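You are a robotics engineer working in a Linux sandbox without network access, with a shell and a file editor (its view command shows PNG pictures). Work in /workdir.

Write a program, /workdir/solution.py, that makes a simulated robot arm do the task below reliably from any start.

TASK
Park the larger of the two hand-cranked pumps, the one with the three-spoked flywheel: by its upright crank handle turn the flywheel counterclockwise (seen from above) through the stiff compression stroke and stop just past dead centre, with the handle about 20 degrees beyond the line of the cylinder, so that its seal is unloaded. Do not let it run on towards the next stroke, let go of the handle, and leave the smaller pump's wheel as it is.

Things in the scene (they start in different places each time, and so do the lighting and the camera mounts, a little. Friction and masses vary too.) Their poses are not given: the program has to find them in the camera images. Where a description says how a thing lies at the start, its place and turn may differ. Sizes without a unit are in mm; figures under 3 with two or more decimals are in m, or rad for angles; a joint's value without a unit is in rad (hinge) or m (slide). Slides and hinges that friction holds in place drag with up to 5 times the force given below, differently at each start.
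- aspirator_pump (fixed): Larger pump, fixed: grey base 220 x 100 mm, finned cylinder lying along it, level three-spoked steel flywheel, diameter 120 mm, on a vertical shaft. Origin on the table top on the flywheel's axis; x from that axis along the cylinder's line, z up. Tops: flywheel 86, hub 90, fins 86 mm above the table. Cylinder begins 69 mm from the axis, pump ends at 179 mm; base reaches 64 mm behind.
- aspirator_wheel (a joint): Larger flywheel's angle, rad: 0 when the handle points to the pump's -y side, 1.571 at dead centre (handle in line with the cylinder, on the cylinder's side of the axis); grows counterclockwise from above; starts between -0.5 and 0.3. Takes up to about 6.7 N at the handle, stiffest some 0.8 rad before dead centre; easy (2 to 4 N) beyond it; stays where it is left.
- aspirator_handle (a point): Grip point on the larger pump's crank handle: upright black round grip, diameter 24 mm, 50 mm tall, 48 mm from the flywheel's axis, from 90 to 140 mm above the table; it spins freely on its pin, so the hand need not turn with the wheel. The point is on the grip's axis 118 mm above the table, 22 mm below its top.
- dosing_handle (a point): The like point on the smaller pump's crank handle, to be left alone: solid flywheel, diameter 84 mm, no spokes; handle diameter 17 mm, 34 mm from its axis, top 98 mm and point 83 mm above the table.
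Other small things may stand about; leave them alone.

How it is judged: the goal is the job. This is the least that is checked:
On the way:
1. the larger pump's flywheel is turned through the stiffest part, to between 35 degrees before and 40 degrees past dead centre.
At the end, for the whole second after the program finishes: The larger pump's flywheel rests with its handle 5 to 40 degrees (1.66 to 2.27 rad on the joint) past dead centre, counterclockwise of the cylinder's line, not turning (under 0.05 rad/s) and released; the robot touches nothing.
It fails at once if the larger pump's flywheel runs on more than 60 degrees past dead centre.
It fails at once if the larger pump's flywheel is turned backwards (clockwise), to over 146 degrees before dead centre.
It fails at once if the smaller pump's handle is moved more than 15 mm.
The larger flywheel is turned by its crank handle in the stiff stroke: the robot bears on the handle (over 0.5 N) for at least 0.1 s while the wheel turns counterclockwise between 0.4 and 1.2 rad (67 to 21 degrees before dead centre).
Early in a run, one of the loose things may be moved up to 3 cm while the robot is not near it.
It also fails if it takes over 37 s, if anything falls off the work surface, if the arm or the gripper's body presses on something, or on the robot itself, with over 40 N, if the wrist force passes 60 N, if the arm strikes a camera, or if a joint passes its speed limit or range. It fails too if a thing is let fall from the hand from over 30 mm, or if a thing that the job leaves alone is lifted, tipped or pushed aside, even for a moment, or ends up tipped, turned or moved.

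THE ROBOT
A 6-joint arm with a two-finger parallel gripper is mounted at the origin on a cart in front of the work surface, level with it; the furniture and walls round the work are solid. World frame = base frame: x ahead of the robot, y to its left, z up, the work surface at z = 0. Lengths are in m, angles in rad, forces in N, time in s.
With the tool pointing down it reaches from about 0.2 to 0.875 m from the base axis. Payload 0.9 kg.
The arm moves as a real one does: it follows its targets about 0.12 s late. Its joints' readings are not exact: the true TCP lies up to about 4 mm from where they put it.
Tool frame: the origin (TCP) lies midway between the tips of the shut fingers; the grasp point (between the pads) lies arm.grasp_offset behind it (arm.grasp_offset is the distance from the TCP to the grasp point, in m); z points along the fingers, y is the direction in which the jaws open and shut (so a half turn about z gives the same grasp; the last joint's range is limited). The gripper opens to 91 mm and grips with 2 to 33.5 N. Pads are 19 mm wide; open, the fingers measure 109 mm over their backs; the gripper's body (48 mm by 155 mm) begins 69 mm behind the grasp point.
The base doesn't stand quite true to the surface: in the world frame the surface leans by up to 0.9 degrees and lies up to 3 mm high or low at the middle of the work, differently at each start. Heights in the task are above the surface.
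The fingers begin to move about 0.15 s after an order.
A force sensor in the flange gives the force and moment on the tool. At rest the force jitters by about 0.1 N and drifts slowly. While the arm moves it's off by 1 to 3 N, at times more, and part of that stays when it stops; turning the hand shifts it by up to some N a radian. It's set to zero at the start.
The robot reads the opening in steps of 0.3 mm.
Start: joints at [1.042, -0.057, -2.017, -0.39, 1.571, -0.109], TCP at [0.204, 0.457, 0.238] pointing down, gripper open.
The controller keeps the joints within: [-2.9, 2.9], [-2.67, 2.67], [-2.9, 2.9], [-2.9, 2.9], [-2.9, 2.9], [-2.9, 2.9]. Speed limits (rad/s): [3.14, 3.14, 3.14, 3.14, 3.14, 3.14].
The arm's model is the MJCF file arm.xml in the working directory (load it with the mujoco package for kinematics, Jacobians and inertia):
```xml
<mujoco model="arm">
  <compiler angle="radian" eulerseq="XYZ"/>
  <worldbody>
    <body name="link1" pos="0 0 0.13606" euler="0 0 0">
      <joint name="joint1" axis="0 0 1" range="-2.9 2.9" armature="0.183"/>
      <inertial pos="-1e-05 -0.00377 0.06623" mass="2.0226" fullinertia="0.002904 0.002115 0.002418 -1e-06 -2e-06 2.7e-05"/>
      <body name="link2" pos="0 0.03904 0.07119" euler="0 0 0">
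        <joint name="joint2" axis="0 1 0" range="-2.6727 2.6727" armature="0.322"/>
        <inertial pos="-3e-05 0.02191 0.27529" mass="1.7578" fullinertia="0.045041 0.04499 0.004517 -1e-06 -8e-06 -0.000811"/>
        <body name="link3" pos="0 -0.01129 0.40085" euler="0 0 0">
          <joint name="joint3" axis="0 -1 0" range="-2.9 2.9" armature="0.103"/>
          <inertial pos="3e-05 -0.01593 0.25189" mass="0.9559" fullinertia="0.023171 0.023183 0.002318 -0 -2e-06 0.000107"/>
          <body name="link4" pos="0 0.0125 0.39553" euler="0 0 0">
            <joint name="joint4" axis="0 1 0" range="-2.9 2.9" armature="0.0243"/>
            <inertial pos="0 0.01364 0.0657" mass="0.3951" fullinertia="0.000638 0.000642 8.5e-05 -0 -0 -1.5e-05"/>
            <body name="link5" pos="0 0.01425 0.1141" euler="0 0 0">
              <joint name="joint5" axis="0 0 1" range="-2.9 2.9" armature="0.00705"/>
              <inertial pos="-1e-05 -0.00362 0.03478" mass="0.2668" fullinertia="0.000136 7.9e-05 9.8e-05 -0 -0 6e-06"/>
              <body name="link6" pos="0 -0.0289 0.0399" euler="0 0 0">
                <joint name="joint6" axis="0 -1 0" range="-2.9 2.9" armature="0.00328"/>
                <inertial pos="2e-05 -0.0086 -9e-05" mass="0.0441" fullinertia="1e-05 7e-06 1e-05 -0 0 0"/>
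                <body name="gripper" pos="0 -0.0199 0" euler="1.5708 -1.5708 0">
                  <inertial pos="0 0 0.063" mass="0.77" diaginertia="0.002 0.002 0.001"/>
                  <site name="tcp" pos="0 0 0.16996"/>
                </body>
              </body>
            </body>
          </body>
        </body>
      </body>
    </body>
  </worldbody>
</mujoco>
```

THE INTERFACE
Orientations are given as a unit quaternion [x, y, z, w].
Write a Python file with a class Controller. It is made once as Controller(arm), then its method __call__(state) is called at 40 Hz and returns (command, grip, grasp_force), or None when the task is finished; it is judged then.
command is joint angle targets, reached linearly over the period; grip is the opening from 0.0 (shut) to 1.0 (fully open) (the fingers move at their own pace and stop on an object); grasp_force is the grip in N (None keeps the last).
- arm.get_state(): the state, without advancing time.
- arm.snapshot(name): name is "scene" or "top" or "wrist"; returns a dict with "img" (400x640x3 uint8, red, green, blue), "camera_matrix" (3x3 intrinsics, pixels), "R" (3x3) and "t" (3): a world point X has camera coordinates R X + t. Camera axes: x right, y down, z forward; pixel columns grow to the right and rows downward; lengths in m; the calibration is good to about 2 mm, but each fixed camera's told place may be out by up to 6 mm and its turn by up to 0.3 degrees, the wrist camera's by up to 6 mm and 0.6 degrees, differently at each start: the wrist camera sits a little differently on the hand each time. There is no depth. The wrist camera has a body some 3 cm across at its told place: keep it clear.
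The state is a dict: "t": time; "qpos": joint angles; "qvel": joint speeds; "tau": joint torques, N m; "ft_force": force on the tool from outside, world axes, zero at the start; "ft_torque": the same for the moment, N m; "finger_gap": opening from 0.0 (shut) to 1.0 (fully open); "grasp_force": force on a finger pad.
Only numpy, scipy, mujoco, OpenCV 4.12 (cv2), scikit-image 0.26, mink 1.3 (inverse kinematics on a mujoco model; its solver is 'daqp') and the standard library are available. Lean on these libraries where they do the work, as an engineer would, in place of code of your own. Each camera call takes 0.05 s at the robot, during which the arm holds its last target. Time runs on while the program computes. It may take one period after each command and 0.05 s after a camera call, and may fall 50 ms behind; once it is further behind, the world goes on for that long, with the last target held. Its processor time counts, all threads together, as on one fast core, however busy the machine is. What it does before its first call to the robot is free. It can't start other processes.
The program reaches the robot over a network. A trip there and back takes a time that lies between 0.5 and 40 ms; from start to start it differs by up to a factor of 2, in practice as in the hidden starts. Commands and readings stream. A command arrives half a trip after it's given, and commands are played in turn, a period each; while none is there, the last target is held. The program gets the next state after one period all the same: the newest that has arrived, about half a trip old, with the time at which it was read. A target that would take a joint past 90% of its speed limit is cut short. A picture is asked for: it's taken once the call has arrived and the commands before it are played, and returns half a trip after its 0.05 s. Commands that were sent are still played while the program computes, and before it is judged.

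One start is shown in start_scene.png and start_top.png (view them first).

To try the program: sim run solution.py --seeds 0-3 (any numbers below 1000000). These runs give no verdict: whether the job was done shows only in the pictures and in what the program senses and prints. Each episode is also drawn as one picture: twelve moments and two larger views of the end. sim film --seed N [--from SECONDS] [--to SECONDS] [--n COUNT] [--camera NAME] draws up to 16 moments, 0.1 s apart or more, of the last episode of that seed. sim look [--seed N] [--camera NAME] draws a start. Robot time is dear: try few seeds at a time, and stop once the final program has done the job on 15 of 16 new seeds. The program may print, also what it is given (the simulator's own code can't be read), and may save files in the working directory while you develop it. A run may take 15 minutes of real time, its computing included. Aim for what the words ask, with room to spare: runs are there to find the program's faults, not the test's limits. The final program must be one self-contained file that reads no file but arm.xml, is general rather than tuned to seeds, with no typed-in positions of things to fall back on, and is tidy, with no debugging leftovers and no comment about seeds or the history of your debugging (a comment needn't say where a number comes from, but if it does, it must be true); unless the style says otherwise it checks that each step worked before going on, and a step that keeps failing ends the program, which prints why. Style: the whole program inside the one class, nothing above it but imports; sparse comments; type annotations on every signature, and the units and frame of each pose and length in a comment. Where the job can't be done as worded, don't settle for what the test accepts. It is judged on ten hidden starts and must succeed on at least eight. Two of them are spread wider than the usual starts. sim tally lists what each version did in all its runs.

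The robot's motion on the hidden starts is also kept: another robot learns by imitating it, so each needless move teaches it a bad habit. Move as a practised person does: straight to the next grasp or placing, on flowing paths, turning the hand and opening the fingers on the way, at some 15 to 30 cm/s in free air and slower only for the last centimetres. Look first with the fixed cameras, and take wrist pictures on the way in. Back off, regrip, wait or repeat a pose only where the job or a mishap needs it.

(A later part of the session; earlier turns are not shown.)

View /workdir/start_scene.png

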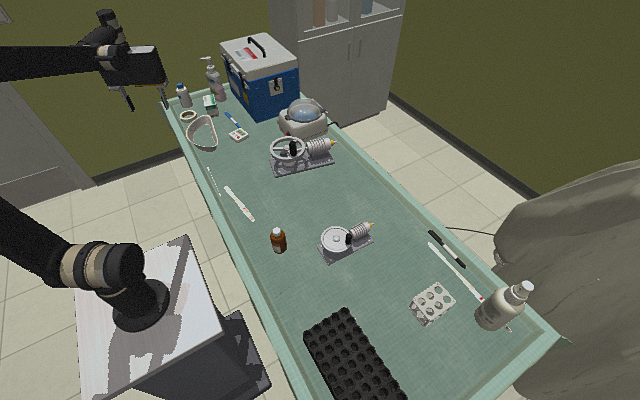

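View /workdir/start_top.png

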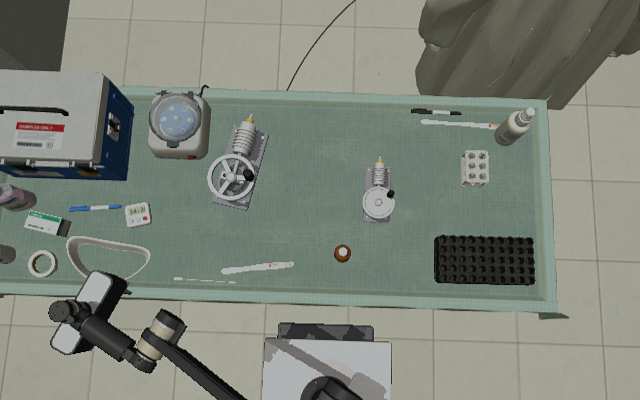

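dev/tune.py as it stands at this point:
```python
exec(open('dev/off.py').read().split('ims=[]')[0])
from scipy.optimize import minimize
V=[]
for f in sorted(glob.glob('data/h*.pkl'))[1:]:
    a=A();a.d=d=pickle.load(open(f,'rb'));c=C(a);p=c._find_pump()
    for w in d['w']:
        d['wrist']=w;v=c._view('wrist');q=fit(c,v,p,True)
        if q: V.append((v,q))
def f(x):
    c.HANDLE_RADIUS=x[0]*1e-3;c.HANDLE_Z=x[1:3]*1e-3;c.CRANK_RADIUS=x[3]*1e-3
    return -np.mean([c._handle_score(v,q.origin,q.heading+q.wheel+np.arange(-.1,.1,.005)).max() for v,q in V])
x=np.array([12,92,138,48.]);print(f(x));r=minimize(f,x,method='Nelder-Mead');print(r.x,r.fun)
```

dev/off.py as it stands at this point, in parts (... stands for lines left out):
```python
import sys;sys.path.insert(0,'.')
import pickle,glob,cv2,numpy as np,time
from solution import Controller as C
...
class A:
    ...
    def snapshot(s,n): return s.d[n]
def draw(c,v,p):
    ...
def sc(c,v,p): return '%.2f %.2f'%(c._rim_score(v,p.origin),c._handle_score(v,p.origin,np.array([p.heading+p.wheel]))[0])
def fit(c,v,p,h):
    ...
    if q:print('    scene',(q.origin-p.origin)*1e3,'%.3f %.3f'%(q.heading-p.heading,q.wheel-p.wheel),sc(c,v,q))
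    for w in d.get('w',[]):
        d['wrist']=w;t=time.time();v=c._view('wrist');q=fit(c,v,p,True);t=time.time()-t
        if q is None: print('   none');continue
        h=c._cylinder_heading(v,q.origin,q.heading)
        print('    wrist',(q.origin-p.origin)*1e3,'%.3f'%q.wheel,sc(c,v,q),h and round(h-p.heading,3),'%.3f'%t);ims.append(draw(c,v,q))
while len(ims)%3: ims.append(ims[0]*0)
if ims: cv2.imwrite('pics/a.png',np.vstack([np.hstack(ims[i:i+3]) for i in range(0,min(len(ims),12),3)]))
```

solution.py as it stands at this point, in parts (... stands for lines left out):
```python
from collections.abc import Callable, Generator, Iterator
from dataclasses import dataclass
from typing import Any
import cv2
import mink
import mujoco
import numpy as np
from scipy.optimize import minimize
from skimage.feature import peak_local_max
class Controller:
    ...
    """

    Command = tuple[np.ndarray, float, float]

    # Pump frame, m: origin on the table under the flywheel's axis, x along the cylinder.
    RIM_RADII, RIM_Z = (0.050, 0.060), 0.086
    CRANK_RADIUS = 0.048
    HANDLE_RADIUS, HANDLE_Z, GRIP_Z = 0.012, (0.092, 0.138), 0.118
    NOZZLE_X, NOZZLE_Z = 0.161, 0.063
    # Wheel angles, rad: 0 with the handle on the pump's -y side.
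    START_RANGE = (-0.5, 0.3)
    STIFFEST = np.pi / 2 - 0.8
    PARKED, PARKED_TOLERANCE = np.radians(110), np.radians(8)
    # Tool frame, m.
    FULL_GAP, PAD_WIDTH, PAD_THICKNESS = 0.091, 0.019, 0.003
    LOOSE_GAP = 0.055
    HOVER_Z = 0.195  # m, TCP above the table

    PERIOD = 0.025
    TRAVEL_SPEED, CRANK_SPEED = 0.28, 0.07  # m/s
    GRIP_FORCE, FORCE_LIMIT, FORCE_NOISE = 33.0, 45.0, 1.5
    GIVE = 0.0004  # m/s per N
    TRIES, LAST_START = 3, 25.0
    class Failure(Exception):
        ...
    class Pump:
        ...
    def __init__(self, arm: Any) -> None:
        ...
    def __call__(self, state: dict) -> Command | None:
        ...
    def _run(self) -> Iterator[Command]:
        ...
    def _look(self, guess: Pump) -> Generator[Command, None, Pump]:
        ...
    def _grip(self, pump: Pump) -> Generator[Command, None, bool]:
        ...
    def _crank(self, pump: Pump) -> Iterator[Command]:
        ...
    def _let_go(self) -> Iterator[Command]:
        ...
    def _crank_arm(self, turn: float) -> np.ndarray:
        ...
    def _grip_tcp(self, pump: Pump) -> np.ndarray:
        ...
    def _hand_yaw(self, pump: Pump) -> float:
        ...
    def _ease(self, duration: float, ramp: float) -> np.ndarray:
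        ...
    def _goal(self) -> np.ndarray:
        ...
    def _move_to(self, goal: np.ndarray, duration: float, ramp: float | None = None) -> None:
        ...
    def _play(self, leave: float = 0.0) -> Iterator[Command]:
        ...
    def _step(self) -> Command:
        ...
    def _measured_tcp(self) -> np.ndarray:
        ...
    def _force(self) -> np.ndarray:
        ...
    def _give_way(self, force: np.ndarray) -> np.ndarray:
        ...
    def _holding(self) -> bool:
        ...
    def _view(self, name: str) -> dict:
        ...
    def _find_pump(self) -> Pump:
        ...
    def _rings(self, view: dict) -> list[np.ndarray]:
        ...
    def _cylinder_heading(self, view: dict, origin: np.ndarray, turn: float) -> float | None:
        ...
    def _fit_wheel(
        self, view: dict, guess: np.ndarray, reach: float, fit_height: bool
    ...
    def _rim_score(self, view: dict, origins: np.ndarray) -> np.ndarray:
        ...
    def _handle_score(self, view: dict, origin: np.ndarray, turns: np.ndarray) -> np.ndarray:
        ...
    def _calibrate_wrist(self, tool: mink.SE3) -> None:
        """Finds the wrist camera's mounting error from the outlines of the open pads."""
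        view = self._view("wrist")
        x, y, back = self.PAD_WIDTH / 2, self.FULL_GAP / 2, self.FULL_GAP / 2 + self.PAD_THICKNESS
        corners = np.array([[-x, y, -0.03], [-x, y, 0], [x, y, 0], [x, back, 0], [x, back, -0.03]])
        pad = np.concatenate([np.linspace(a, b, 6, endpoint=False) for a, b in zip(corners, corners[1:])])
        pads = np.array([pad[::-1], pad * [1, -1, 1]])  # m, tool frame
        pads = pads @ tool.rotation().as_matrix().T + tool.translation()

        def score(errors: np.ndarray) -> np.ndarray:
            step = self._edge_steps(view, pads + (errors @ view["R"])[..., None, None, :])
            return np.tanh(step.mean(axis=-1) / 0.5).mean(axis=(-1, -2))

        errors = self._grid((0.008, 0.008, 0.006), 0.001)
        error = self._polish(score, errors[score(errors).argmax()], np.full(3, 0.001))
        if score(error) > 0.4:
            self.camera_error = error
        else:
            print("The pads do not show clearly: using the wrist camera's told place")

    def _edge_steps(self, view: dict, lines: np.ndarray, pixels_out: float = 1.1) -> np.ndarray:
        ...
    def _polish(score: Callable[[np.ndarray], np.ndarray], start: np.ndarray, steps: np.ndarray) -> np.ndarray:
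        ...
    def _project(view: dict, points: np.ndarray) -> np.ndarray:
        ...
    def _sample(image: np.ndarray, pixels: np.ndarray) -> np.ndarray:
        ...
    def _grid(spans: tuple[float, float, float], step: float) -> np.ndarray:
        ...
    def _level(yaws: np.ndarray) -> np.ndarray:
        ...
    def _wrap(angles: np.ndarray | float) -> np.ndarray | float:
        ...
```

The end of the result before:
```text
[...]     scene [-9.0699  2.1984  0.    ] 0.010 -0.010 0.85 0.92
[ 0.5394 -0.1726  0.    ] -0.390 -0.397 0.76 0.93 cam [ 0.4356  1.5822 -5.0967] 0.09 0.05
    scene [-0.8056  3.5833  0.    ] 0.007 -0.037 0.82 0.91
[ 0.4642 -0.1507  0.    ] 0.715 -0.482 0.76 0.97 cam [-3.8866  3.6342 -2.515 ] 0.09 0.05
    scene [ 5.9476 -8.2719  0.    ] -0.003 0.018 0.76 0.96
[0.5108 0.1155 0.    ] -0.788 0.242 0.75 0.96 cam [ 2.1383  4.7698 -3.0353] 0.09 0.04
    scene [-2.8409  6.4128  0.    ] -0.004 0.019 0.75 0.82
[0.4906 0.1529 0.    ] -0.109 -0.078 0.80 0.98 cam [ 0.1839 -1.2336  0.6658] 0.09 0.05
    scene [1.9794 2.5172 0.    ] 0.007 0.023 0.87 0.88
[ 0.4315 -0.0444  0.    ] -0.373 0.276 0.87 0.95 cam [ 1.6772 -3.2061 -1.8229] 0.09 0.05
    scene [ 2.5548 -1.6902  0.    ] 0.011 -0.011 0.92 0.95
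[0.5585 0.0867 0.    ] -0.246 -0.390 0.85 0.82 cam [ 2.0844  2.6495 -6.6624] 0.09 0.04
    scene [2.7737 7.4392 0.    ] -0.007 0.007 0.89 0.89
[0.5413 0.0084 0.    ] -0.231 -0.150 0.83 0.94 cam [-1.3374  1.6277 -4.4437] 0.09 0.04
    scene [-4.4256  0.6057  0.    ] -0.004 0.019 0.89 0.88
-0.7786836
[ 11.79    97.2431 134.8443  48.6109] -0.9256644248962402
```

```bash
cd /workdir; python - <<'E'
s=open('solution.py').read()
s=s.replace("    HANDLE_RADIUS, HANDLE_Z, GRIP_Z = 0.012, (0.092, 0.138), 0.118\n","    HANDLE_RADIUS, GRIP_Z = 0.012, 0.118\n    HANDLE_Z = (0.096, 0.135)  # between its rounded ends\n")
s=s.replace("FULL_GAP, PAD_WIDTH, PAD_THICKNESS = 0.091, 0.019, 0.003","FULL_GAP, PAD_WIDTH, PAD_THICKNESS, PAD_TIP_Z = 0.091, 0.019, 0.003, -0.002")
s=s.replace("        pad = np.concatenate(","        corners[:, 2] += self.PAD_TIP_Z\n        pad = np.concatenate(")
open('solution.py','w').write(s)
E
cat > dev/wrap.txt <<'E'

import pickle,time
_B=Controller
class Controller(_B):
    def __init__(s,arm):
        s.L=[];s.V=[];s.P=[];super().__init__(arm)
    def _view(s,n):
        v=super()._view(n);s.V.append((n,s.state['t'],{k:x for k,x in v.items() if k!='log'}));return v
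    def _look(s,g):
        p=yield from super()._look(g);s.P.append((len(s.V)-1,p.origin.copy(),p.heading,p.wheel))
        print('look t=%.2f'%s.state['t'],p.origin.round(4),((p.origin-g.origin)*1e3).round(1),'hd %.2f wheel %.3f (was %.3f)'%(p.heading,p.wheel,g.wheel),(s.camera_error*1e3).round(1));return p
    def __call__(s,st):
        r=super().__call__(st);s.L.append((st,s.pose.copy(),s._measured_tcp(),s.force_zero.copy(),s.gap))
        if r is None: pickle.dump((s.L,s.V,s.P),open('/workdir/data/r%d.run'%time.time_ns(),'wb'))
        return r
E
cat > dev/plot.py <<'E'
import sys;sys.path.insert(0,'.')
exec(open('dev/off.py').read().split('ims=[]')[0])
n=int(sys.argv[1]);ims=[]
for f in sorted(glob.glob('data/r*.run'))[-n:]:
    L,V,P=pickle.load(open(f,'rb'));c=C(A())
    for i,o,h,w in P:
        v=V[i][2];ims.append(cv2.resize(draw(c,v,c.Pump(o,h,w)),(400,400)))
    if len(sys.argv)>2:
        o,h=P[0][1:3]
        for k,(st,pose,tcp,z,g) in enumerate(L):
            if st['t']>V[P[0][0]][1]-.3 and k%3==0:
                u=(tcp-o)[:2];r=np.linalg.norm(u);u/=r;F=st['ft_force']-z
                print('%.2f th %.2f r %.1f z %.1f  v %.3f Fr %.1f Ft %.1f Fz %.1f gap %.1f/%.0f gf %.1f'%(st['t'],c._wrap(np.arctan2(u[1],u[0])-h+np.pi/2),r*1e3,tcp[2]*1e3,np.linalg.norm(tcp-L[k-1][2])/max(st['t']-L[k-1][0]['t'],1e-3),F[:2]@u,u[0]*F[1]-u[1]*F[0],F[2],st['finger_gap']*91,g*1e3,st['grasp_force']))
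while len(ims)%4: ims.append(ims[0]*0)
cv2.imwrite('pics/a.png',np.vstack([np.hstack(ims[i:i+4]) for i in range(0,len(ims),4)]))
E
cat solution.py dev/wrap.txt > dev/w.py; sim run dev/w.py --seeds 1-2; python dev/plot.py 2 v
```

View /workdir/pics/a.png

```text
seed 1: ran (12.47 s)
  peaks (forces smoothed over 0.04 s; joint_speed as a share of its limit): {'wrist_N': 40.21, 'joint_speed': 0.24}
  printed:
    look t=3.03 [ 0.4693 -0.1613 -0.0029] [  5.1 -10.7  -2.9] hd 0.72 wheel -0.452 (was -0.482) [-3.9  3.1 -0.6]
    look t=7.81 [ 0.4703 -0.1614 -0.0018] [ 1.  -0.1  1.1] hd 0.72 wheel 1.708 (was 1.920) [-3.9  3.1 -0.6]
    Not parked: the handle is 7.9 degrees past dead centre
    look t=11.09 [ 0.4704 -0.1615 -0.0017] [ 0.1 -0.1  0.1] hd 0.72 wheel 1.843 (was 1.920) [-3.9  3.1 -0.6]
    Parked: the handle is 15.6 degrees past dead centre
seed 2: ran (14.86 s)
  peaks (forces smoothed over 0.04 s; joint_speed as a share of its limit): {'wrist_N': 24.84, 'joint_speed': 0.25}
  printed:
    look t=2.34 [ 0.4884  0.0538 -0.0029] [-2.8 -3.9 -2.9] hd -0.58 wheel 0.036 (was 0.021) [1.  4.9 0.8]
    look t=6.77 [ 0.4876  0.0547 -0.0041] [-0.8  0.9 -1.2] hd -0.58 wheel 1.581 (was 1.920) [1.  4.9 0.8]
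    Not parked: the handle is 0.6 degrees past dead centre
    look t=10.14 [ 0.4875  0.0549 -0.0043] [-0.1  0.1 -0.2] hd -0.58 wheel 1.656 (was 1.920) [1.  4.9 0.8]
    Not parked: the handle is 4.9 degrees past dead centre
    look t=13.47 [ 0.4873  0.055  -0.0041] [-0.2  0.2  0.3] hd -0.58 wheel 1.656 (was 1.920) [1.  4.9 0.8]
    Not parked: the handle is 4.9 degrees past dead centre
    Stopped: the flywheel could not be parked
seed 1 drawn, picture: /workdir/pics/film_14_1.png
seed 2 drawn, picture: /workdir/pics/film_14_2.png
2 run
2.76 th 2.98 r 64.9 z 200.5  v 0.279 Fr 3.4 Ft 6.2 Fz 1.4 gap 91.0/91 gf 0.0
2.83 th 3.06 r 44.4 z 199.4  v 0.278 Fr 4.3 Ft 5.2 Fz 0.2 gap 91.0/91 gf 0.0
2.91 th -3.01 r 25.2 z 198.2  v 0.270 Fr 4.8 Ft 5.8 Fz -0.2 gap 91.0/91 gf 0.0
2.98 th -2.29 r 12.0 z 197.2  v 0.230 Fr 7.7 Ft 0.1 Fz -0.3 gap 91.0/91 gf 0.0
3.13 th -0.81 r 24.1 z 195.6  v 0.156 Fr 1.1 Ft -7.5 Fz 0.6 gap 91.0/55 gf 0.0
3.21 th -0.70 r 28.1 z 195.3  v 0.055 Fr -0.4 Ft -6.7 Fz -0.8 gap 91.0/55 gf 0.0
3.28 th -0.63 r 32.2 z 195.0  v 0.067 Fr -1.6 Ft -7.2 Fz -0.1 gap 91.0/55 gf 0.0
3.36 th -0.56 r 37.0 z 193.8  v 0.075 Fr -2.2 Ft -8.3 Fz 0.2 gap 84.9/55 gf 0.0
3.43 th -0.51 r 41.8 z 190.6  v 0.085 Fr -2.0 Ft -7.1 Fz 1.0 gap 75.0/55 gf 0.0
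3.51 th -0.47 r 45.6 z 184.7  v 0.102 Fr -2.7 Ft -7.4 Fz -0.0 gap 64.1/55 gf 0.0
3.58 th -0.44 r 48.3 z 176.8  v 0.127 Fr -2.2 Ft -7.3 Fz -0.0 gap 57.0/55 gf 0.0
3.66 th -0.43 r 49.0 z 165.3  v 0.164 Fr -2.3 Ft -7.4 Fz -0.2 gap 55.4/55 gf 0.0
3.73 th -0.43 r 49.1 z 152.1  v 0.179 Fr -2.4 Ft -6.7 Fz -0.0 gap 55.1/55 gf 0.0
3.81 th -0.43 r 49.0 z 138.8  v 0.175 Fr -2.4 Ft -7.4 Fz -0.1 gap 55.1/55 gf 0.0
3.88 th -0.44 r 48.9 z 126.7  v 0.153 Fr -1.9 Ft -7.0 Fz 0.3 gap 55.1/55 gf 0.0
3.96 th -0.44 r 48.7 z 117.0  v 0.117 Fr -2.5 Ft -7.7 Fz -0.6 gap 55.1/55 gf 0.0
4.03 th -0.44 r 48.6 z 110.2  v 0.077 Fr -2.7 Ft -7.3 Fz -0.4 gap 55.1/0 gf 0.0
4.11 th -0.44 r 48.5 z 106.3  v 0.040 Fr 0.0 Ft 0.0 Fz 0.0 gap 55.1/0 gf 0.0
4.18 th -0.44 r 48.4 z 104.7  v 0.014 Fr 0.4 Ft -0.8 Fz 0.7 gap 53.8/0 gf 0.0
4.26 th -0.44 r 48.4 z 104.3  v 0.003 Fr 0.6 Ft -0.9 Fz 0.6 gap 45.8/0 gf 0.0
4.33 th -0.44 r 48.3 z 104.2  v 0.002 Fr 0.1 Ft -0.9 Fz 0.7 gap 35.2/0 gf 0.0
4.41 th -0.44 r 47.9 z 104.0  v 0.019 Fr 0.3 Ft -4.2 Fz 2.4 gap 24.3/0 gf 1.9
4.48 th -0.44 r 47.7 z 104.0  v 0.001 Fr 1.3 Ft -1.5 Fz 0.4 gap 23.4/0 gf 33.0
4.56 th -0.44 r 47.7 z 104.0  v 0.000 Fr -0.1 Ft -1.5 Fz 1.1 gap 23.4/0 gf 33.0
4.63 th -0.44 r 47.7 z 104.0  v 0.000 Fr -0.2 Ft -1.4 Fz 2.2 gap 23.4/0 gf 33.0
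4.71 th -0.44 r 47.7 z 103.9  v 0.003 Fr -1.9 Ft -4.6 Fz 6.4 gap 23.4/0 gf 33.0
4.78 th -0.43 r 47.8 z 103.8  v 0.003 Fr -8.2 Ft -11.2 Fz 13.7 gap 23.4/0 gf 33.0
4.86 th -0.40 r 47.9 z 103.8  v 0.027 Fr -7.7 Ft -12.5 Fz 14.1 gap 23.4/0 gf 33.0
4.93 th -0.35 r 47.9 z 103.8  v 0.039 Fr -6.9 Ft -13.4 Fz 12.4 gap 23.4/0 gf 33.0
5.01 th -0.28 r 48.0 z 103.8  v 0.047 Fr -5.9 Ft -13.6 Fz 10.9 gap 23.4/0 gf 33.0
5.08 th -0.20 r 48.1 z 103.7  v 0.049 Fr -5.4 Ft -13.7 Fz 9.2 gap 23.4/0 gf 33.0
5.16 th -0.13 r 48.1 z 103.7  v 0.048 Fr -2.7 Ft -14.1 Fz 7.6 gap 23.4/0 gf 33.0
5.23 th -0.05 r 48.2 z 103.7  v 0.047 Fr -1.4 Ft -13.6 Fz 4.7 gap 23.4/0 gf 33.0
5.31 th 0.02 r 48.2 z 103.7  v 0.047 Fr 2.1 Ft -15.0 Fz 1.6 gap 23.4/0 gf 33.0
5.38 th 0.09 r 48.3 z 103.8  v 0.046 Fr 6.5 Ft -15.9 Fz -2.2 gap 23.4/0 gf 33.0
5.46 th 0.16 r 48.3 z 103.8  v 0.046 Fr 11.9 Ft -16.5 Fz -6.8 gap 23.4/0 gf 33.0
5.53 th 0.24 r 48.2 z 103.8  v 0.050 Fr 17.5 Ft -16.4 Fz -11.4 gap 23.4/0 gf 33.0
5.61 th 0.32 r 48.3 z 103.9  v 0.057 Fr 22.0 Ft -17.5 Fz -17.1 gap 23.4/0 gf 33.0
5.68 th 0.42 r 48.4 z 103.9  v 0.065 Fr 24.2 Ft -17.8 Fz -21.3 gap 23.4/0 gf 33.0
5.76 th 0.53 r 48.5 z 104.0  v 0.077 Fr 27.3 Ft -18.7 Fz -23.8 gap 23.4/0 gf 33.0
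5.83 th 0.66 r 48.8 z 103.8  v 0.089 Fr 22.3 Ft -18.0 Fz -17.1 gap 23.4/0 gf 33.0
5.91 th 0.80 r 49.1 z 103.8  v 0.089 Fr 18.8 Ft -17.2 Fz -15.4 gap 23.4/0 gf 33.0
5.98 th 0.94 r 49.3 z 103.7  v 0.090 Fr 14.9 Ft -18.1 Fz -13.3 gap 23.4/0 gf 32.9
6.06 th 1.07 r 49.6 z 103.7  v 0.086 Fr 14.4 Ft -17.5 Fz -11.0 gap 23.4/0 gf 32.9
6.13 th 1.19 r 49.7 z 103.7  v 0.083 Fr 11.7 Ft -16.0 Fz -9.9 gap 23.4/0 gf 33.0
6.21 th 1.32 r 49.8 z 103.7  v 0.079 Fr 9.0 Ft -15.1 Fz -7.6 gap 23.4/0 gf 33.0
6.28 th 1.43 r 49.9 z 103.7  v 0.072 Fr 7.2 Ft -14.3 Fz -7.3 gap 23.4/0 gf 33.0
6.36 th 1.53 r 49.9 z 103.7  v 0.061 Fr 6.0 Ft -13.6 Fz -5.8 gap 23.4/0 gf 33.0
6.43 th 1.60 r 49.9 z 103.8  v 0.046 Fr 5.8 Ft -13.0 Fz -4.3 gap 23.4/0 gf 33.0
6.51 th 1.66 r 50.0 z 103.8  v 0.030 Fr 4.5 Ft -13.9 Fz -3.8 gap 23.4/0 gf 33.0
6.58 th 1.68 r 50.0 z 103.8  v 0.015 Fr 3.9 Ft -13.0 Fz -3.5 gap 23.4/0 gf 33.0
6.66 th 1.70 r 50.0 z 103.8  v 0.005 Fr 3.5 Ft -12.9 Fz -3.3 gap 23.4/0 gf 33.0
6.73 th 1.70 r 50.0 z 103.8  v 0.001 Fr 3.2 Ft -12.9 Fz -2.9 gap 23.4/55 gf 33.0
6.81 th 1.70 r 50.0 z 103.8  v 0.000 Fr 3.7 Ft -13.0 Fz -3.0 gap 23.4/55 gf 33.0
6.88 th 1.70 r 50.0 z 103.8  v 0.000 Fr 3.5 Ft -12.7 Fz -2.8 gap 23.4/55 gf 33.0
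6.96 th 1.76 r 49.4 z 101.7  v 0.102 Fr -0.6 Ft 0.8 Fz 0.9 gap 26.6/55 gf 0.0
7.03 th 1.82 r 49.9 z 99.4  v 0.028 Fr -0.8 Ft -0.5 Fz 0.3 gap 35.9/55 gf 0.0
7.11 th 1.84 r 50.7 z 99.4  v 0.015 Fr -0.8 Ft 0.1 Fz 0.9 gap 46.8/55 gf 0.0
7.18 th 1.85 r 51.4 z 100.0  v 0.017 Fr -1.6 Ft 0.2 Fz 0.1 gap 53.2/55 gf 0.0
7.26 th 1.87 r 51.3 z 101.7  v 0.038 Fr -1.5 Ft 0.3 Fz -0.4 gap 54.8/55 gf 0.0
7.33 th 1.87 r 50.4 z 107.6  v 0.104 Fr -1.1 Ft 0.7 Fz -0.3 gap 54.8/55 gf 0.0
7.41 th 1.86 r 49.8 z 118.6  v 0.166 Fr -1.6 Ft 0.5 Fz 0.0 gap 55.1/55 gf 0.0
7.48 th 1.85 r 49.6 z 133.4  v 0.211 Fr -0.6 Ft 0.4 Fz 0.5 gap 55.1/55 gf 0.0
7.56 th 1.85 r 50.2 z 150.2  v 0.228 Fr -1.5 Ft 0.1 Fz 0.1 gap 55.1/55 gf 0.0
7.63 th 1.84 r 50.5 z 166.6  v 0.209 Fr -0.9 Ft -0.1 Fz 0.6 gap 55.1/55 gf 0.0
7.71 th 1.84 r 50.7 z 179.9  v 0.159 Fr -0.6 Ft 0.1 Fz 1.1 gap 55.1/55 gf 0.0
7.78 th 1.84 r 50.9 z 188.6  v 0.095 Fr -1.6 Ft -0.0 Fz 1.3 gap 55.1/55 gf 0.0
7.94 th 1.84 r 50.9 z 193.9  v 0.006 Fr -1.1 Ft -0.2 Fz 0.3 gap 55.1/55 gf 0.0
8.02 th 1.85 r 50.9 z 194.1  v 0.002 Fr -1.1 Ft -0.2 Fz 0.5 gap 55.1/55 gf 0.0
8.09 th 1.84 r 50.9 z 194.4  v 0.008 Fr -1.2 Ft 0.3 Fz 0.9 gap 55.1/55 gf 0.0
8.17 th 1.81 r 51.3 z 193.3  v 0.036 Fr -0.7 Ft 0.2 Fz 1.0 gap 55.1/55 gf 0.0
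8.24 th 1.75 r 51.0 z 189.9  v 0.070 Fr -0.9 Ft 1.2 Fz 0.8 gap 55.1/55 gf 0.0
8.32 th 1.69 r 49.5 z 183.7  v 0.114 Fr -1.4 Ft 0.2 Fz 1.4 gap 55.1/55 gf 0.0
8.39 th 1.66 r 48.1 z 173.7  v 0.148 Fr -0.9 Ft 0.3 Fz 1.4 gap 55.1/55 gf 0.0
8.47 th 1.65 r 47.6 z 161.5  v 0.170 Fr -1.0 Ft 0.2 Fz 1.3 gap 55.1/55 gf 0.0
8.54 th 1.65 r 47.5 z 148.3  v 0.177 Fr -0.9 Ft 0.6 Fz 0.5 gap 55.1/55 gf 0.0
8.62 th 1.65 r 47.4 z 135.4  v 0.167 Fr -0.6 Ft 0.8 Fz 0.1 gap 55.1/55 gf 0.0
8.69 th 1.66 r 47.3 z 124.1  v 0.140 Fr -1.3 Ft 0.3 Fz 0.2 gap 55.1/55 gf 0.0
8.77 th 1.66 r 47.2 z 115.5  v 0.103 Fr -0.3 Ft -0.1 Fz 0.6 gap 55.1/0 gf 0.0
8.84 th 1.67 r 47.3 z 109.8  v 0.064 Fr -1.3 Ft -0.2 Fz 1.3 gap 55.1/0 gf 0.0
8.92 th 1.67 r 47.3 z 106.7  v 0.031 Fr -0.1 Ft 0.8 Fz -0.2 gap 55.1/0 gf 0.0
8.99 th 1.67 r 47.4 z 105.6  v 0.009 Fr 0.5 Ft 0.5 Fz -0.3 gap 51.9/0 gf 0.0
9.07 th 1.67 r 47.7 z 105.4  v 0.005 Fr 0.4 Ft 0.4 Fz -0.1 gap 42.3/0 gf 0.0
9.14 th 1.68 r 47.9 z 105.2  v 0.004 Fr 0.5 Ft -0.0 Fz 0.2 gap 31.7/0 gf 0.0
9.22 th 1.70 r 50.0 z 105.2  v 0.013 Fr 1.2 Ft -1.0 Fz -0.4 gap 23.4/0 gf 32.9
9.29 th 1.70 r 50.0 z 105.2  v 0.001 Fr 0.7 Ft 1.9 Fz 1.0 gap 23.4/0 gf 32.9
9.37 th 1.70 r 50.0 z 105.2  v 0.001 Fr 0.6 Ft -0.2 Fz 0.6 gap 23.4/0 gf 32.9
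9.44 th 1.70 r 50.0 z 105.2  v 0.000 Fr 0.6 Ft -0.7 Fz 0.5 gap 23.4/0 gf 32.9
9.52 th 1.70 r 50.0 z 105.2  v 0.003 Fr 3.1 Ft -2.9 Fz -0.1 gap 23.4/0 gf 32.9
9.59 th 1.70 r 49.9 z 105.3  v 0.004 Fr 7.2 Ft -13.3 Fz -8.9 gap 23.4/0 gf 32.9
9.67 th 1.73 r 49.9 z 105.3  v 0.027 Fr 6.7 Ft -13.1 Fz -7.7 gap 23.4/0 gf 32.9
9.74 th 1.78 r 49.9 z 105.3  v 0.026 Fr 5.7 Ft -12.6 Fz -5.8 gap 23.4/0 gf 32.9
9.82 th 1.81 r 49.9 z 105.3  v 0.017 Fr 4.6 Ft -12.0 Fz -5.8 gap 23.4/0 gf 32.9
9.89 th 1.82 r 49.9 z 105.3  v 0.007 Fr 4.1 Ft -12.2 Fz -5.9 gap 23.4/0 gf 32.9
9.97 th 1.83 r 49.9 z 105.3  v 0.001 Fr 3.6 Ft -11.9 Fz -5.9 gap 23.4/0 gf 32.9
10.04 th 1.83 r 49.9 z 105.3  v 0.001 Fr 3.4 Ft -12.1 Fz -5.5 gap 23.4/55 gf 32.9
10.12 th 1.82 r 49.9 z 105.3  v 0.000 Fr 3.4 Ft -11.7 Fz -5.7 gap 23.4/55 gf 32.9
10.19 th 1.83 r 49.9 z 105.3  v 0.001 Fr 3.7 Ft -11.5 Fz -5.5 gap 23.4/55 gf 32.9
10.27 th 1.88 r 48.1 z 103.0  v 0.060 Fr 0.3 Ft -0.2 Fz -0.5 gap 29.5/55 gf 0.0
10.34 th 1.91 r 48.1 z 102.3  v 0.007 Fr 0.7 Ft -0.5 Fz -0.2 gap 39.4/55 gf 0.0
10.42 th 1.91 r 48.3 z 102.6  v 0.007 Fr 0.8 Ft -0.3 Fz -0.3 gap 50.0/55 gf 0.0
10.49 th 1.92 r 48.5 z 103.3  v 0.017 Fr 0.7 Ft -0.5 Fz -0.3 gap 53.8/55 gf 0.0
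10.57 th 1.94 r 48.5 z 105.9  v 0.054 Fr 0.6 Ft 0.1 Fz -2.0 gap 54.8/55 gf 0.0
10.64 th 1.94 r 48.6 z 113.5  v 0.123 Fr -0.1 Ft -0.2 Fz -1.6 gap 55.1/55 gf 0.0
10.72 th 1.93 r 48.7 z 125.4  v 0.176 Fr -0.2 Ft 0.0 Fz -0.8 gap 55.1/55 gf 0.0
10.79 th 1.93 r 48.8 z 140.6  v 0.213 Fr 1.0 Ft 0.4 Fz -0.7 gap 55.1/55 gf 0.0
10.87 th 1.92 r 48.9 z 157.1  v 0.219 Fr 0.2 Ft 0.8 Fz -0.4 gap 55.1/55 gf 0.0
10.94 th 1.91 r 49.0 z 172.2  v 0.189 Fr 1.1 Ft 0.2 Fz 0.4 gap 55.1/55 gf 0.0
11.02 th 1.90 r 49.1 z 183.6  v 0.133 Fr 0.6 Ft 0.0 Fz -0.0 gap 55.1/55 gf 0.0
11.09 th 1.90 r 49.1 z 190.5  v 0.071 Fr -0.1 Ft 0.2 Fz -0.3 gap 55.1/55 gf 0.0
2.09 th -1.53 r 83.5 z 201.4  v 0.276 Fr 3.4 Ft 2.4 Fz -0.1 gap 91.0/91 gf 0.0
2.17 th -1.38 r 66.1 z 199.8  v 0.272 Fr 4.2 Ft 1.8 Fz 0.3 gap 91.0/91 gf 0.0
2.24 th -1.15 r 51.6 z 198.3  v 0.265 Fr 5.4 Ft -0.2 Fz 0.3 gap 91.0/91 gf 0.0
2.32 th -0.79 r 43.0 z 196.9  v 0.218 Fr 4.0 Ft -0.5 Fz 0.1 gap 91.0/91 gf 0.0
2.47 th -0.26 r 41.6 z 195.1  v 0.082 Fr 3.3 Ft -2.7 Fz -0.8 gap 91.0/55 gf 0.0
2.54 th -0.16 r 41.9 z 194.9  v 0.053 Fr 2.5 Ft -4.0 Fz -0.3 gap 91.0/55 gf 0.0
2.62 th -0.08 r 42.3 z 194.5  v 0.045 Fr 2.2 Ft -3.9 Fz 0.5 gap 90.0/55 gf 0.0
2.69 th -0.01 r 43.1 z 193.1  v 0.043 Fr 2.1 Ft -4.1 Fz 0.8 gap 81.7/55 gf 0.0
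2.77 th 0.03 r 44.4 z 190.1  v 0.067 Fr 1.1 Ft -4.1 Fz 0.8 gap 71.1/55 gf 0.0
2.84 th 0.05 r 46.4 z 182.8  v 0.115 Fr 2.0 Ft -4.0 Fz -0.2 gap 60.5/55 gf 0.0
2.92 th 0.06 r 47.5 z 172.7  v 0.146 Fr 1.3 Ft -3.9 Fz 0.6 gap 56.1/55 gf 0.0
2.99 th 0.05 r 47.6 z 160.4  v 0.170 Fr 1.9 Ft -3.1 Fz 0.9 gap 55.1/55 gf 0.0
3.07 th 0.04 r 46.9 z 147.1  v 0.179 Fr 1.9 Ft -4.2 Fz 0.6 gap 55.1/55 gf 0.0
3.14 th 0.04 r 47.0 z 134.1  v 0.169 Fr 2.1 Ft -3.5 Fz 0.3 gap 55.1/55 gf 0.0
3.22 th 0.04 r 47.2 z 122.7  v 0.141 Fr 2.8 Ft -3.5 Fz 0.1 gap 55.1/55 gf 0.0
3.29 th 0.03 r 47.0 z 114.0  v 0.103 Fr 1.9 Ft -3.3 Fz -0.0 gap 55.1/0 gf 0.0
3.37 th 0.03 r 47.1 z 108.3  v 0.063 Fr 1.5 Ft -3.7 Fz 0.3 gap 55.1/0 gf 0.0
3.44 th 0.03 r 47.3 z 105.4  v 0.028 Fr 0.1 Ft -0.3 Fz 0.6 gap 55.1/0 gf 0.0
3.52 th 0.03 r 47.4 z 104.3  v 0.009 Fr -0.1 Ft 0.1 Fz 0.7 gap 51.9/0 gf 0.0
3.59 th 0.04 r 47.5 z 104.1  v 0.003 Fr 0.5 Ft 0.2 Fz 0.8 gap 42.3/0 gf 0.0
3.67 th 0.04 r 47.6 z 104.0  v 0.002 Fr 0.3 Ft 0.1 Fz 1.2 gap 31.7/0 gf 0.0
3.74 th 0.04 r 48.6 z 103.8  v 0.021 Fr 4.3 Ft -8.0 Fz 9.8 gap 23.4/0 gf 33.0
3.82 th 0.04 r 48.7 z 103.8  v 0.001 Fr 4.1 Ft -7.9 Fz 9.7 gap 23.4/0 gf 33.0
3.89 th 0.04 r 48.7 z 103.8  v 0.001 Fr 3.3 Ft -7.1 Fz 8.4 gap 23.4/0 gf 33.0
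3.97 th 0.04 r 48.7 z 103.8  v 0.000 Fr 3.8 Ft -7.2 Fz 8.8 gap 23.4/0 gf 33.0
4.04 th 0.04 r 48.7 z 103.8  v 0.001 Fr 4.1 Ft -8.3 Fz 9.9 gap 23.4/0 gf 33.0
4.12 th 0.05 r 48.6 z 103.7  v 0.010 Fr 7.5 Ft -16.9 Fz 17.8 gap 23.4/0 gf 33.0
4.19 th 0.09 r 48.6 z 103.7  v 0.037 Fr 6.9 Ft -17.5 Fz 16.5 gap 23.4/0 gf 33.0
4.27 th 0.17 r 48.7 z 103.7  v 0.052 Fr 5.3 Ft -16.8 Fz 14.4 gap 23.4/0 gf 33.0
4.34 th 0.25 r 48.8 z 103.7  v 0.060 Fr 3.7 Ft -17.0 Fz 13.5 gap 23.4/0 gf 33.0
4.42 th 0.35 r 48.8 z 103.7  v 0.063 Fr 2.5 Ft -17.9 Fz 13.2 gap 23.4/0 gf 33.0
4.49 th 0.45 r 48.9 z 103.7  v 0.064 Fr -0.1 Ft -18.7 Fz 12.3 gap 23.4/0 gf 33.0
4.57 th 0.55 r 48.9 z 103.7  v 0.064 Fr -1.3 Ft -18.4 Fz 12.0 gap 23.4/0 gf 33.0
4.64 th 0.65 r 48.9 z 103.7  v 0.064 Fr -1.5 Ft -18.7 Fz 11.8 gap 23.4/0 gf 33.0
4.72 th 0.74 r 48.9 z 103.7  v 0.063 Fr -2.0 Ft -18.3 Fz 11.2 gap 23.4/0 gf 33.0
4.79 th 0.84 r 48.9 z 103.7  v 0.062 Fr -4.5 Ft -18.3 Fz 10.3 gap 23.4/0 gf 33.0
4.87 th 0.93 r 48.9 z 103.7  v 0.061 Fr -5.3 Ft -18.7 Fz 10.0 gap 23.4/0 gf 33.0
4.94 th 1.02 r 48.9 z 103.7  v 0.060 Fr -4.8 Ft -18.8 Fz 9.1 gap 23.4/0 gf 33.0
5.02 th 1.11 r 48.8 z 103.8  v 0.059 Fr -5.8 Ft -18.2 Fz 7.0 gap 23.4/0 gf 33.1
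5.09 th 1.20 r 48.7 z 103.8  v 0.057 Fr -4.0 Ft -17.9 Fz 5.8 gap 23.4/0 gf 33.1
5.17 th 1.29 r 48.7 z 103.9  v 0.055 Fr -3.3 Ft -17.9 Fz 4.5 gap 23.4/0 gf 33.1
5.24 th 1.37 r 48.6 z 103.9  v 0.052 Fr -2.6 Ft -17.4 Fz 2.7 gap 23.4/0 gf 33.1
5.32 th 1.44 r 48.5 z 104.0  v 0.044 Fr -1.0 Ft -16.2 Fz 0.5 gap 23.4/0 gf 33.1
5.39 th 1.50 r 48.4 z 104.1  v 0.034 Fr -0.5 Ft -16.4 Fz -0.5 gap 23.4/0 gf 33.1
5.47 th 1.54 r 48.4 z 104.1  v 0.023 Fr 0.6 Ft -16.1 Fz -1.2 gap 23.4/0 gf 33.1
5.54 th 1.57 r 48.4 z 104.1  v 0.012 Fr 0.2 Ft -16.2 Fz -1.6 gap 23.4/0 gf 33.1
5.62 th 1.58 r 48.4 z 104.1  v 0.004 Fr 0.4 Ft -16.1 Fz -1.3 gap 23.4/0 gf 33.1
5.69 th 1.58 r 48.4 z 104.1  v 0.001 Fr 0.2 Ft -15.7 Fz -1.2 gap 23.4/55 gf 33.1
5.77 th 1.58 r 48.4 z 104.1  v 0.000 Fr 0.3 Ft -16.2 Fz -1.0 gap 23.4/55 gf 33.1
5.84 th 1.58 r 48.4 z 104.1  v 0.000 Fr 0.3 Ft -15.8 Fz -1.2 gap 23.4/55 gf 33.1
5.92 th 1.68 r 45.9 z 104.1  v 0.152 Fr -3.6 Ft -3.0 Fz -3.0 gap 26.6/55 gf 1.7
5.99 th 1.83 r 46.0 z 106.8  v 0.062 Fr -0.9 Ft 0.2 Fz 0.3 gap 35.9/55 gf 0.0
6.07 th 1.88 r 46.8 z 108.1  v 0.031 Fr -0.9 Ft -0.2 Fz 0.2 gap 46.8/55 gf 0.0
6.14 th 1.91 r 46.9 z 108.7  v 0.016 Fr -0.7 Ft -0.2 Fz -0.3 gap 53.2/55 gf 0.0
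6.22 th 1.92 r 46.5 z 110.6  v 0.039 Fr -0.1 Ft -0.4 Fz -0.7 gap 54.8/55 gf 0.0
6.29 th 1.92 r 46.3 z 116.2  v 0.093 Fr -0.1 Ft -0.5 Fz -1.0 gap 54.8/55 gf 0.0
6.37 th 1.92 r 46.5 z 126.2  v 0.151 Fr -1.0 Ft 0.9 Fz -1.0 gap 55.1/55 gf 0.0
6.44 th 1.93 r 46.7 z 139.7  v 0.193 Fr -0.6 Ft 0.1 Fz -0.2 gap 55.1/55 gf 0.0
6.52 th 1.93 r 47.1 z 155.1  v 0.209 Fr -0.7 Ft -0.7 Fz -0.3 gap 55.1/55 gf 0.0
6.59 th 1.93 r 47.5 z 170.0  v 0.191 Fr -0.7 Ft -0.1 Fz -0.2 gap 55.1/55 gf 0.0
6.67 th 1.93 r 47.7 z 182.2  v 0.145 Fr -0.9 Ft -0.7 Fz -0.4 gap 55.1/55 gf 0.0
6.74 th 1.93 r 47.7 z 190.0  v 0.085 Fr 0.4 Ft 0.4 Fz 0.2 gap 55.1/55 gf 0.0
6.89 th 1.93 r 46.9 z 194.4  v 0.007 Fr 0.2 Ft 0.3 Fz 0.3 gap 55.1/55 gf 0.0
6.97 th 1.93 r 46.7 z 194.4  v 0.002 Fr -0.4 Ft 0.2 Fz -0.2 gap 55.1/55 gf 0.0
7.04 th 1.91 r 46.9 z 194.7  v 0.021 Fr -0.4 Ft 0.4 Fz 0.0 gap 55.1/55 gf 0.0
7.12 th 1.84 r 47.1 z 193.7  v 0.059 Fr -0.3 Ft 0.7 Fz 0.9 gap 55.1/55 gf 0.0
7.19 th 1.74 r 46.9 z 189.7  v 0.093 Fr -0.8 Ft 0.2 Fz 1.0 gap 55.1/55 gf 0.0
7.27 th 1.63 r 47.7 z 183.1  v 0.126 Fr -0.8 Ft -0.5 Fz 2.0 gap 55.1/55 gf 0.0
7.34 th 1.57 r 48.5 z 173.0  v 0.152 Fr -2.0 Ft -0.4 Fz 0.4 gap 55.1/55 gf 0.0
7.42 th 1.55 r 48.9 z 160.7  v 0.172 Fr 0.1 Ft -0.4 Fz 0.6 gap 55.1/55 gf 0.0
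7.49 th 1.56 r 48.4 z 147.2  v 0.182 Fr -0.5 Ft -0.2 Fz 0.9 gap 55.1/55 gf 0.0
7.57 th 1.58 r 47.5 z 134.0  v 0.173 Fr -1.1 Ft -0.2 Fz 0.9 gap 55.1/55 gf 0.0
7.64 th 1.58 r 47.1 z 122.4  v 0.145 Fr -0.3 Ft -0.3 Fz 0.2 gap 55.1/55 gf 0.0
7.72 th 1.58 r 46.9 z 113.6  v 0.105 Fr -0.2 Ft -0.1 Fz -0.7 gap 55.1/0 gf 0.0
7.79 th 1.58 r 46.9 z 107.7  v 0.065 Fr -1.2 Ft 0.1 Fz -0.1 gap 55.1/0 gf 0.0
7.87 th 1.59 r 46.9 z 104.6  v 0.031 Fr -0.0 Ft 0.6 Fz 0.6 gap 55.1/0 gf 0.0
7.94 th 1.59 r 47.0 z 103.4  v 0.010 Fr 0.8 Ft 0.5 Fz 0.6 gap 51.9/0 gf 0.0
8.02 th 1.59 r 47.1 z 103.1  v 0.003 Fr 0.6 Ft 0.4 Fz 1.0 gap 42.3/0 gf 0.0
8.09 th 1.59 r 47.1 z 102.9  v 0.002 Fr 0.3 Ft 0.8 Fz 1.3 gap 31.7/0 gf 0.0
8.17 th 1.59 r 47.3 z 102.9  v 0.011 Fr 3.1 Ft 2.1 Fz 0.4 gap 23.4/0 gf 32.9
8.24 th 1.59 r 47.3 z 102.9  v 0.001 Fr 2.1 Ft 2.2 Fz -0.1 gap 23.4/0 gf 32.9
8.32 th 1.59 r 47.3 z 102.9  v 0.000 Fr 2.2 Ft 2.1 Fz 0.4 gap 23.4/0 gf 32.9
8.39 th 1.59 r 47.3 z 102.9  v 0.001 Fr 1.7 Ft 1.4 Fz 2.1 gap 23.4/0 gf 32.9
8.47 th 1.59 r 47.4 z 102.8  v 0.001 Fr -0.5 Ft -0.2 Fz 5.2 gap 23.4/0 gf 32.9
8.54 th 1.60 r 47.5 z 102.7  v 0.002 Fr -5.9 Ft -4.8 Fz 10.6 gap 23.4/0 gf 32.9
8.62 th 1.60 r 47.6 z 102.6  v 0.002 Fr -10.6 Ft -12.1 Fz 16.0 gap 23.4/0 gf 32.9
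8.69 th 1.61 r 47.6 z 102.6  v 0.019 Fr -10.5 Ft -15.4 Fz 16.4 gap 23.4/0 gf 32.9
8.77 th 1.65 r 47.6 z 102.7  v 0.019 Fr -7.9 Ft -14.9 Fz 12.5 gap 23.4/0 gf 33.0
8.84 th 1.67 r 47.5 z 102.8  v 0.011 Fr -5.4 Ft -14.5 Fz 11.2 gap 23.4/0 gf 33.0
8.92 th 1.68 r 47.5 z 102.8  v 0.003 Fr -3.9 Ft -14.6 Fz 9.0 gap 23.4/0 gf 33.0
8.99 th 1.68 r 47.5 z 102.8  v 0.000 Fr -3.4 Ft -14.0 Fz 8.2 gap 23.4/0 gf 33.0
9.07 th 1.68 r 47.5 z 102.8  v 0.000 Fr -2.5 Ft -14.0 Fz 7.6 gap 23.4/55 gf 33.0
9.14 th 1.68 r 47.5 z 102.8  v 0.000 Fr -2.0 Ft -13.5 Fz 7.1 gap 23.4/55 gf 33.0
9.22 th 1.68 r 47.5 z 102.8  v 0.001 Fr -2.1 Ft -13.4 Fz 6.8 gap 23.4/55 gf 33.0
9.29 th 1.77 r 45.8 z 102.8  v 0.120 Fr 0.3 Ft -0.1 Fz 0.8 gap 26.6/55 gf 0.2
9.37 th 1.90 r 44.6 z 103.3  v 0.029 Fr 0.4 Ft 0.9 Fz 0.5 gap 35.9/55 gf 0.0
9.44 th 1.92 r 44.8 z 103.6  v 0.021 Fr 0.9 Ft 0.1 Fz 0.7 gap 46.8/55 gf 0.0
9.52 th 1.94 r 45.0 z 104.1  v 0.013 Fr 0.3 Ft -0.2 Fz 0.8 gap 53.2/55 gf 0.0
9.59 th 1.95 r 44.8 z 105.7  v 0.035 Fr 0.3 Ft 0.0 Fz -0.3 gap 54.8/55 gf 0.0
9.67 th 1.95 r 44.7 z 111.4  v 0.099 Fr 0.8 Ft 1.1 Fz -0.6 gap 54.8/55 gf 0.0
9.74 th 1.95 r 44.9 z 121.9  v 0.159 Fr 1.4 Ft 0.5 Fz -1.3 gap 55.1/55 gf 0.0
9.82 th 1.96 r 45.3 z 136.1  v 0.201 Fr 0.4 Ft 0.1 Fz -1.5 gap 55.1/55 gf 0.0
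9.89 th 1.96 r 45.7 z 152.3  v 0.219 Fr 0.6 Ft 0.2 Fz -0.9 gap 55.1/55 gf 0.0
9.97 th 1.96 r 46.1 z 168.0  v 0.201 Fr 0.8 Ft -0.3 Fz 1.3 gap 55.1/55 gf 0.0
10.04 th 1.96 r 46.4 z 180.7  v 0.152 Fr 0.3 Ft 1.3 Fz 1.2 gap 55.1/55 gf 0.0
10.12 th 1.96 r 46.4 z 189.1  v 0.091 Fr 1.3 Ft 0.1 Fz -0.3 gap 55.1/55 gf 0.0
10.27 th 1.96 r 45.7 z 194.0  v 0.008 Fr 1.0 Ft 0.3 Fz -0.4 gap 55.1/55 gf 0.0
10.34 th 1.96 r 45.4 z 194.1  v 0.003 Fr 0.6 Ft 0.4 Fz -0.0 gap 55.1/55 gf 0.0
10.42 th 1.94 r 45.6 z 194.3  v 0.017 Fr 0.4 Ft 0.9 Fz 0.0 gap 55.1/55 gf 0.0
10.49 th 1.89 r 46.3 z 193.6  v 0.049 Fr 0.3 Ft 0.5 Fz 0.1 gap 55.1/55 gf 0.0
10.57 th 1.80 r 46.6 z 190.2  v 0.080 Fr 0.6 Ft 0.8 Fz 0.7 gap 55.1/55 gf 0.0
10.64 th 1.71 r 47.3 z 183.2  v 0.126 Fr 0.9 Ft 1.4 Fz 0.7 gap 55.1/55 gf 0.0
10.72 th 1.65 r 48.1 z 172.9  v 0.151 Fr 0.5 Ft 1.9 Fz 1.0 gap 55.1/55 gf 0.0
10.79 th 1.63 r 48.6 z 160.5  v 0.173 Fr 0.4 Ft 0.3 Fz 1.1 gap 55.1/55 gf 0.0
10.87 th 1.63 r 48.3 z 146.9  v 0.182 Fr 0.4 Ft 0.5 Fz 0.5 gap 55.1/55 gf 0.0
10.94 th 1.64 r 47.6 z 133.7  v 0.172 Fr 0.6 Ft 0.4 Fz 0.7 gap 55.1/55 gf 0.0
11.02 th 1.66 r 47.0 z 122.1  v 0.144 Fr 0.2 Ft 0.3 Fz 0.9 gap 55.1/55 gf 0.0
11.09 th 1.66 r 46.8 z 113.2  v 0.105 Fr 0.2 Ft 0.9 Fz 0.8 gap 55.1/0 gf 0.0
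11.17 th 1.66 r 46.7 z 107.3  v 0.065 Fr 0.0 Ft 1.0 Fz 0.5 gap 55.1/0 gf 0.0
11.24 th 1.66 r 46.7 z 104.3  v 0.031 Fr 0.0 Ft -0.3 Fz 0.1 gap 55.1/0 gf 0.0
11.32 th 1.67 r 46.8 z 103.1  v 0.009 Fr 0.2 Ft -0.2 Fz 0.5 gap 51.9/0 gf 0.0
11.39 th 1.67 r 46.9 z 102.8  v 0.003 Fr 0.1 Ft -0.7 Fz 0.2 gap 42.3/0 gf 0.0
11.47 th 1.67 r 46.9 z 102.7  v 0.002 Fr 0.2 Ft -0.6 Fz 0.0 gap 31.7/0 gf 0.0
11.54 th 1.67 r 47.2 z 102.7  v 0.013 Fr 3.4 Ft 1.5 Fz -0.9 gap 23.4/0 gf 32.9
11.62 th 1.67 r 47.2 z 102.7  v 0.000 Fr 2.7 Ft 1.7 Fz -1.7 gap 23.4/0 gf 32.9
11.69 th 1.67 r 47.2 z 102.7  v 0.001 Fr 2.6 Ft 1.0 Fz -0.7 gap 23.4/0 gf 32.9
11.77 th 1.67 r 47.2 z 102.6  v 0.001 Fr 1.6 Ft 1.0 Fz 0.9 gap 23.4/0 gf 32.9
11.84 th 1.67 r 47.3 z 102.6  v 0.001 Fr 0.0 Ft -0.6 Fz 3.3 gap 23.4/0 gf 32.9
11.92 th 1.68 r 47.3 z 102.5  v 0.002 Fr -4.3 Ft -4.4 Fz 8.2 gap 23.4/0 gf 32.9
11.99 th 1.68 r 47.4 z 102.5  v 0.003 Fr -8.9 Ft -9.1 Fz 13.3 gap 23.4/0 gf 32.9
12.07 th 1.68 r 47.5 z 102.4  v 0.001 Fr -9.8 Ft -14.0 Fz 14.8 gap 23.4/0 gf 32.9
12.14 th 1.68 r 47.5 z 102.4  v 0.007 Fr -8.8 Ft -15.0 Fz 13.1 gap 23.4/0 gf 32.9
12.22 th 1.69 r 47.4 z 102.5  v 0.003 Fr -6.5 Ft -15.0 Fz 11.4 gap 23.4/0 gf 32.9
12.29 th 1.69 r 47.4 z 102.5  v 0.001 Fr -5.6 Ft -14.7 Fz 9.5 gap 23.4/0 gf 32.9
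12.37 th 1.69 r 47.4 z 102.5  v 0.001 Fr -5.1 Ft -14.5 Fz 9.3 gap 23.4/0 gf 32.9
12.44 th 1.69 r 47.4 z 102.5  v 0.000 Fr -4.1 Ft -14.2 Fz 8.8 gap 23.4/55 gf 32.9
12.52 th 1.69 r 47.4 z 102.5  v 0.001 Fr -4.0 Ft -14.1 Fz 8.7 gap 23.4/55 gf 32.9
12.59 th 1.72 r 46.7 z 102.4  v 0.058 Fr -4.9 Ft -7.6 Fz 5.7 gap 24.3/55 gf 3.7
12.67 th 1.88 r 44.5 z 102.5  v 0.080 Fr 0.1 Ft -0.4 Fz -0.3 gap 32.7/55 gf 0.0
12.74 th 1.91 r 44.5 z 102.8  v 0.014 Fr 0.5 Ft -0.6 Fz -0.3 gap 42.9/55 gf 0.0
12.82 th 1.94 r 44.7 z 103.2  v 0.013 Fr -0.1 Ft -0.9 Fz -0.5 gap 52.2/55 gf 0.0
12.89 th 1.95 r 44.8 z 104.1  v 0.020 Fr -0.3 Ft -0.2 Fz -1.1 gap 54.5/55 gf 0.0
12.97 th 1.95 r 44.5 z 108.3  v 0.077 Fr 0.4 Ft -0.5 Fz -1.5 gap 54.8/55 gf 0.0
13.04 th 1.95 r 44.7 z 117.4  v 0.141 Fr 0.5 Ft -0.1 Fz -1.8 gap 55.1/55 gf 0.0
13.12 th 1.95 r 45.0 z 130.6  v 0.191 Fr 0.2 Ft -0.3 Fz -1.4 gap 55.1/55 gf 0.0
13.19 th 1.96 r 45.4 z 146.5  v 0.219 Fr 0.6 Ft -1.1 Fz -1.9 gap 55.1/55 gf 0.0
13.27 th 1.96 r 45.9 z 162.7  v 0.212 Fr 0.1 Ft 1.0 Fz -0.8 gap 55.1/55 gf 0.0
13.34 th 1.96 r 46.2 z 176.8  v 0.172 Fr 0.6 Ft -0.4 Fz -1.2 gap 55.1/55 gf 0.0
13.42 th 1.96 r 46.3 z 186.7  v 0.112 Fr 0.0 Ft -1.0 Fz -0.5 gap 55.1/55 gf 0.0
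```

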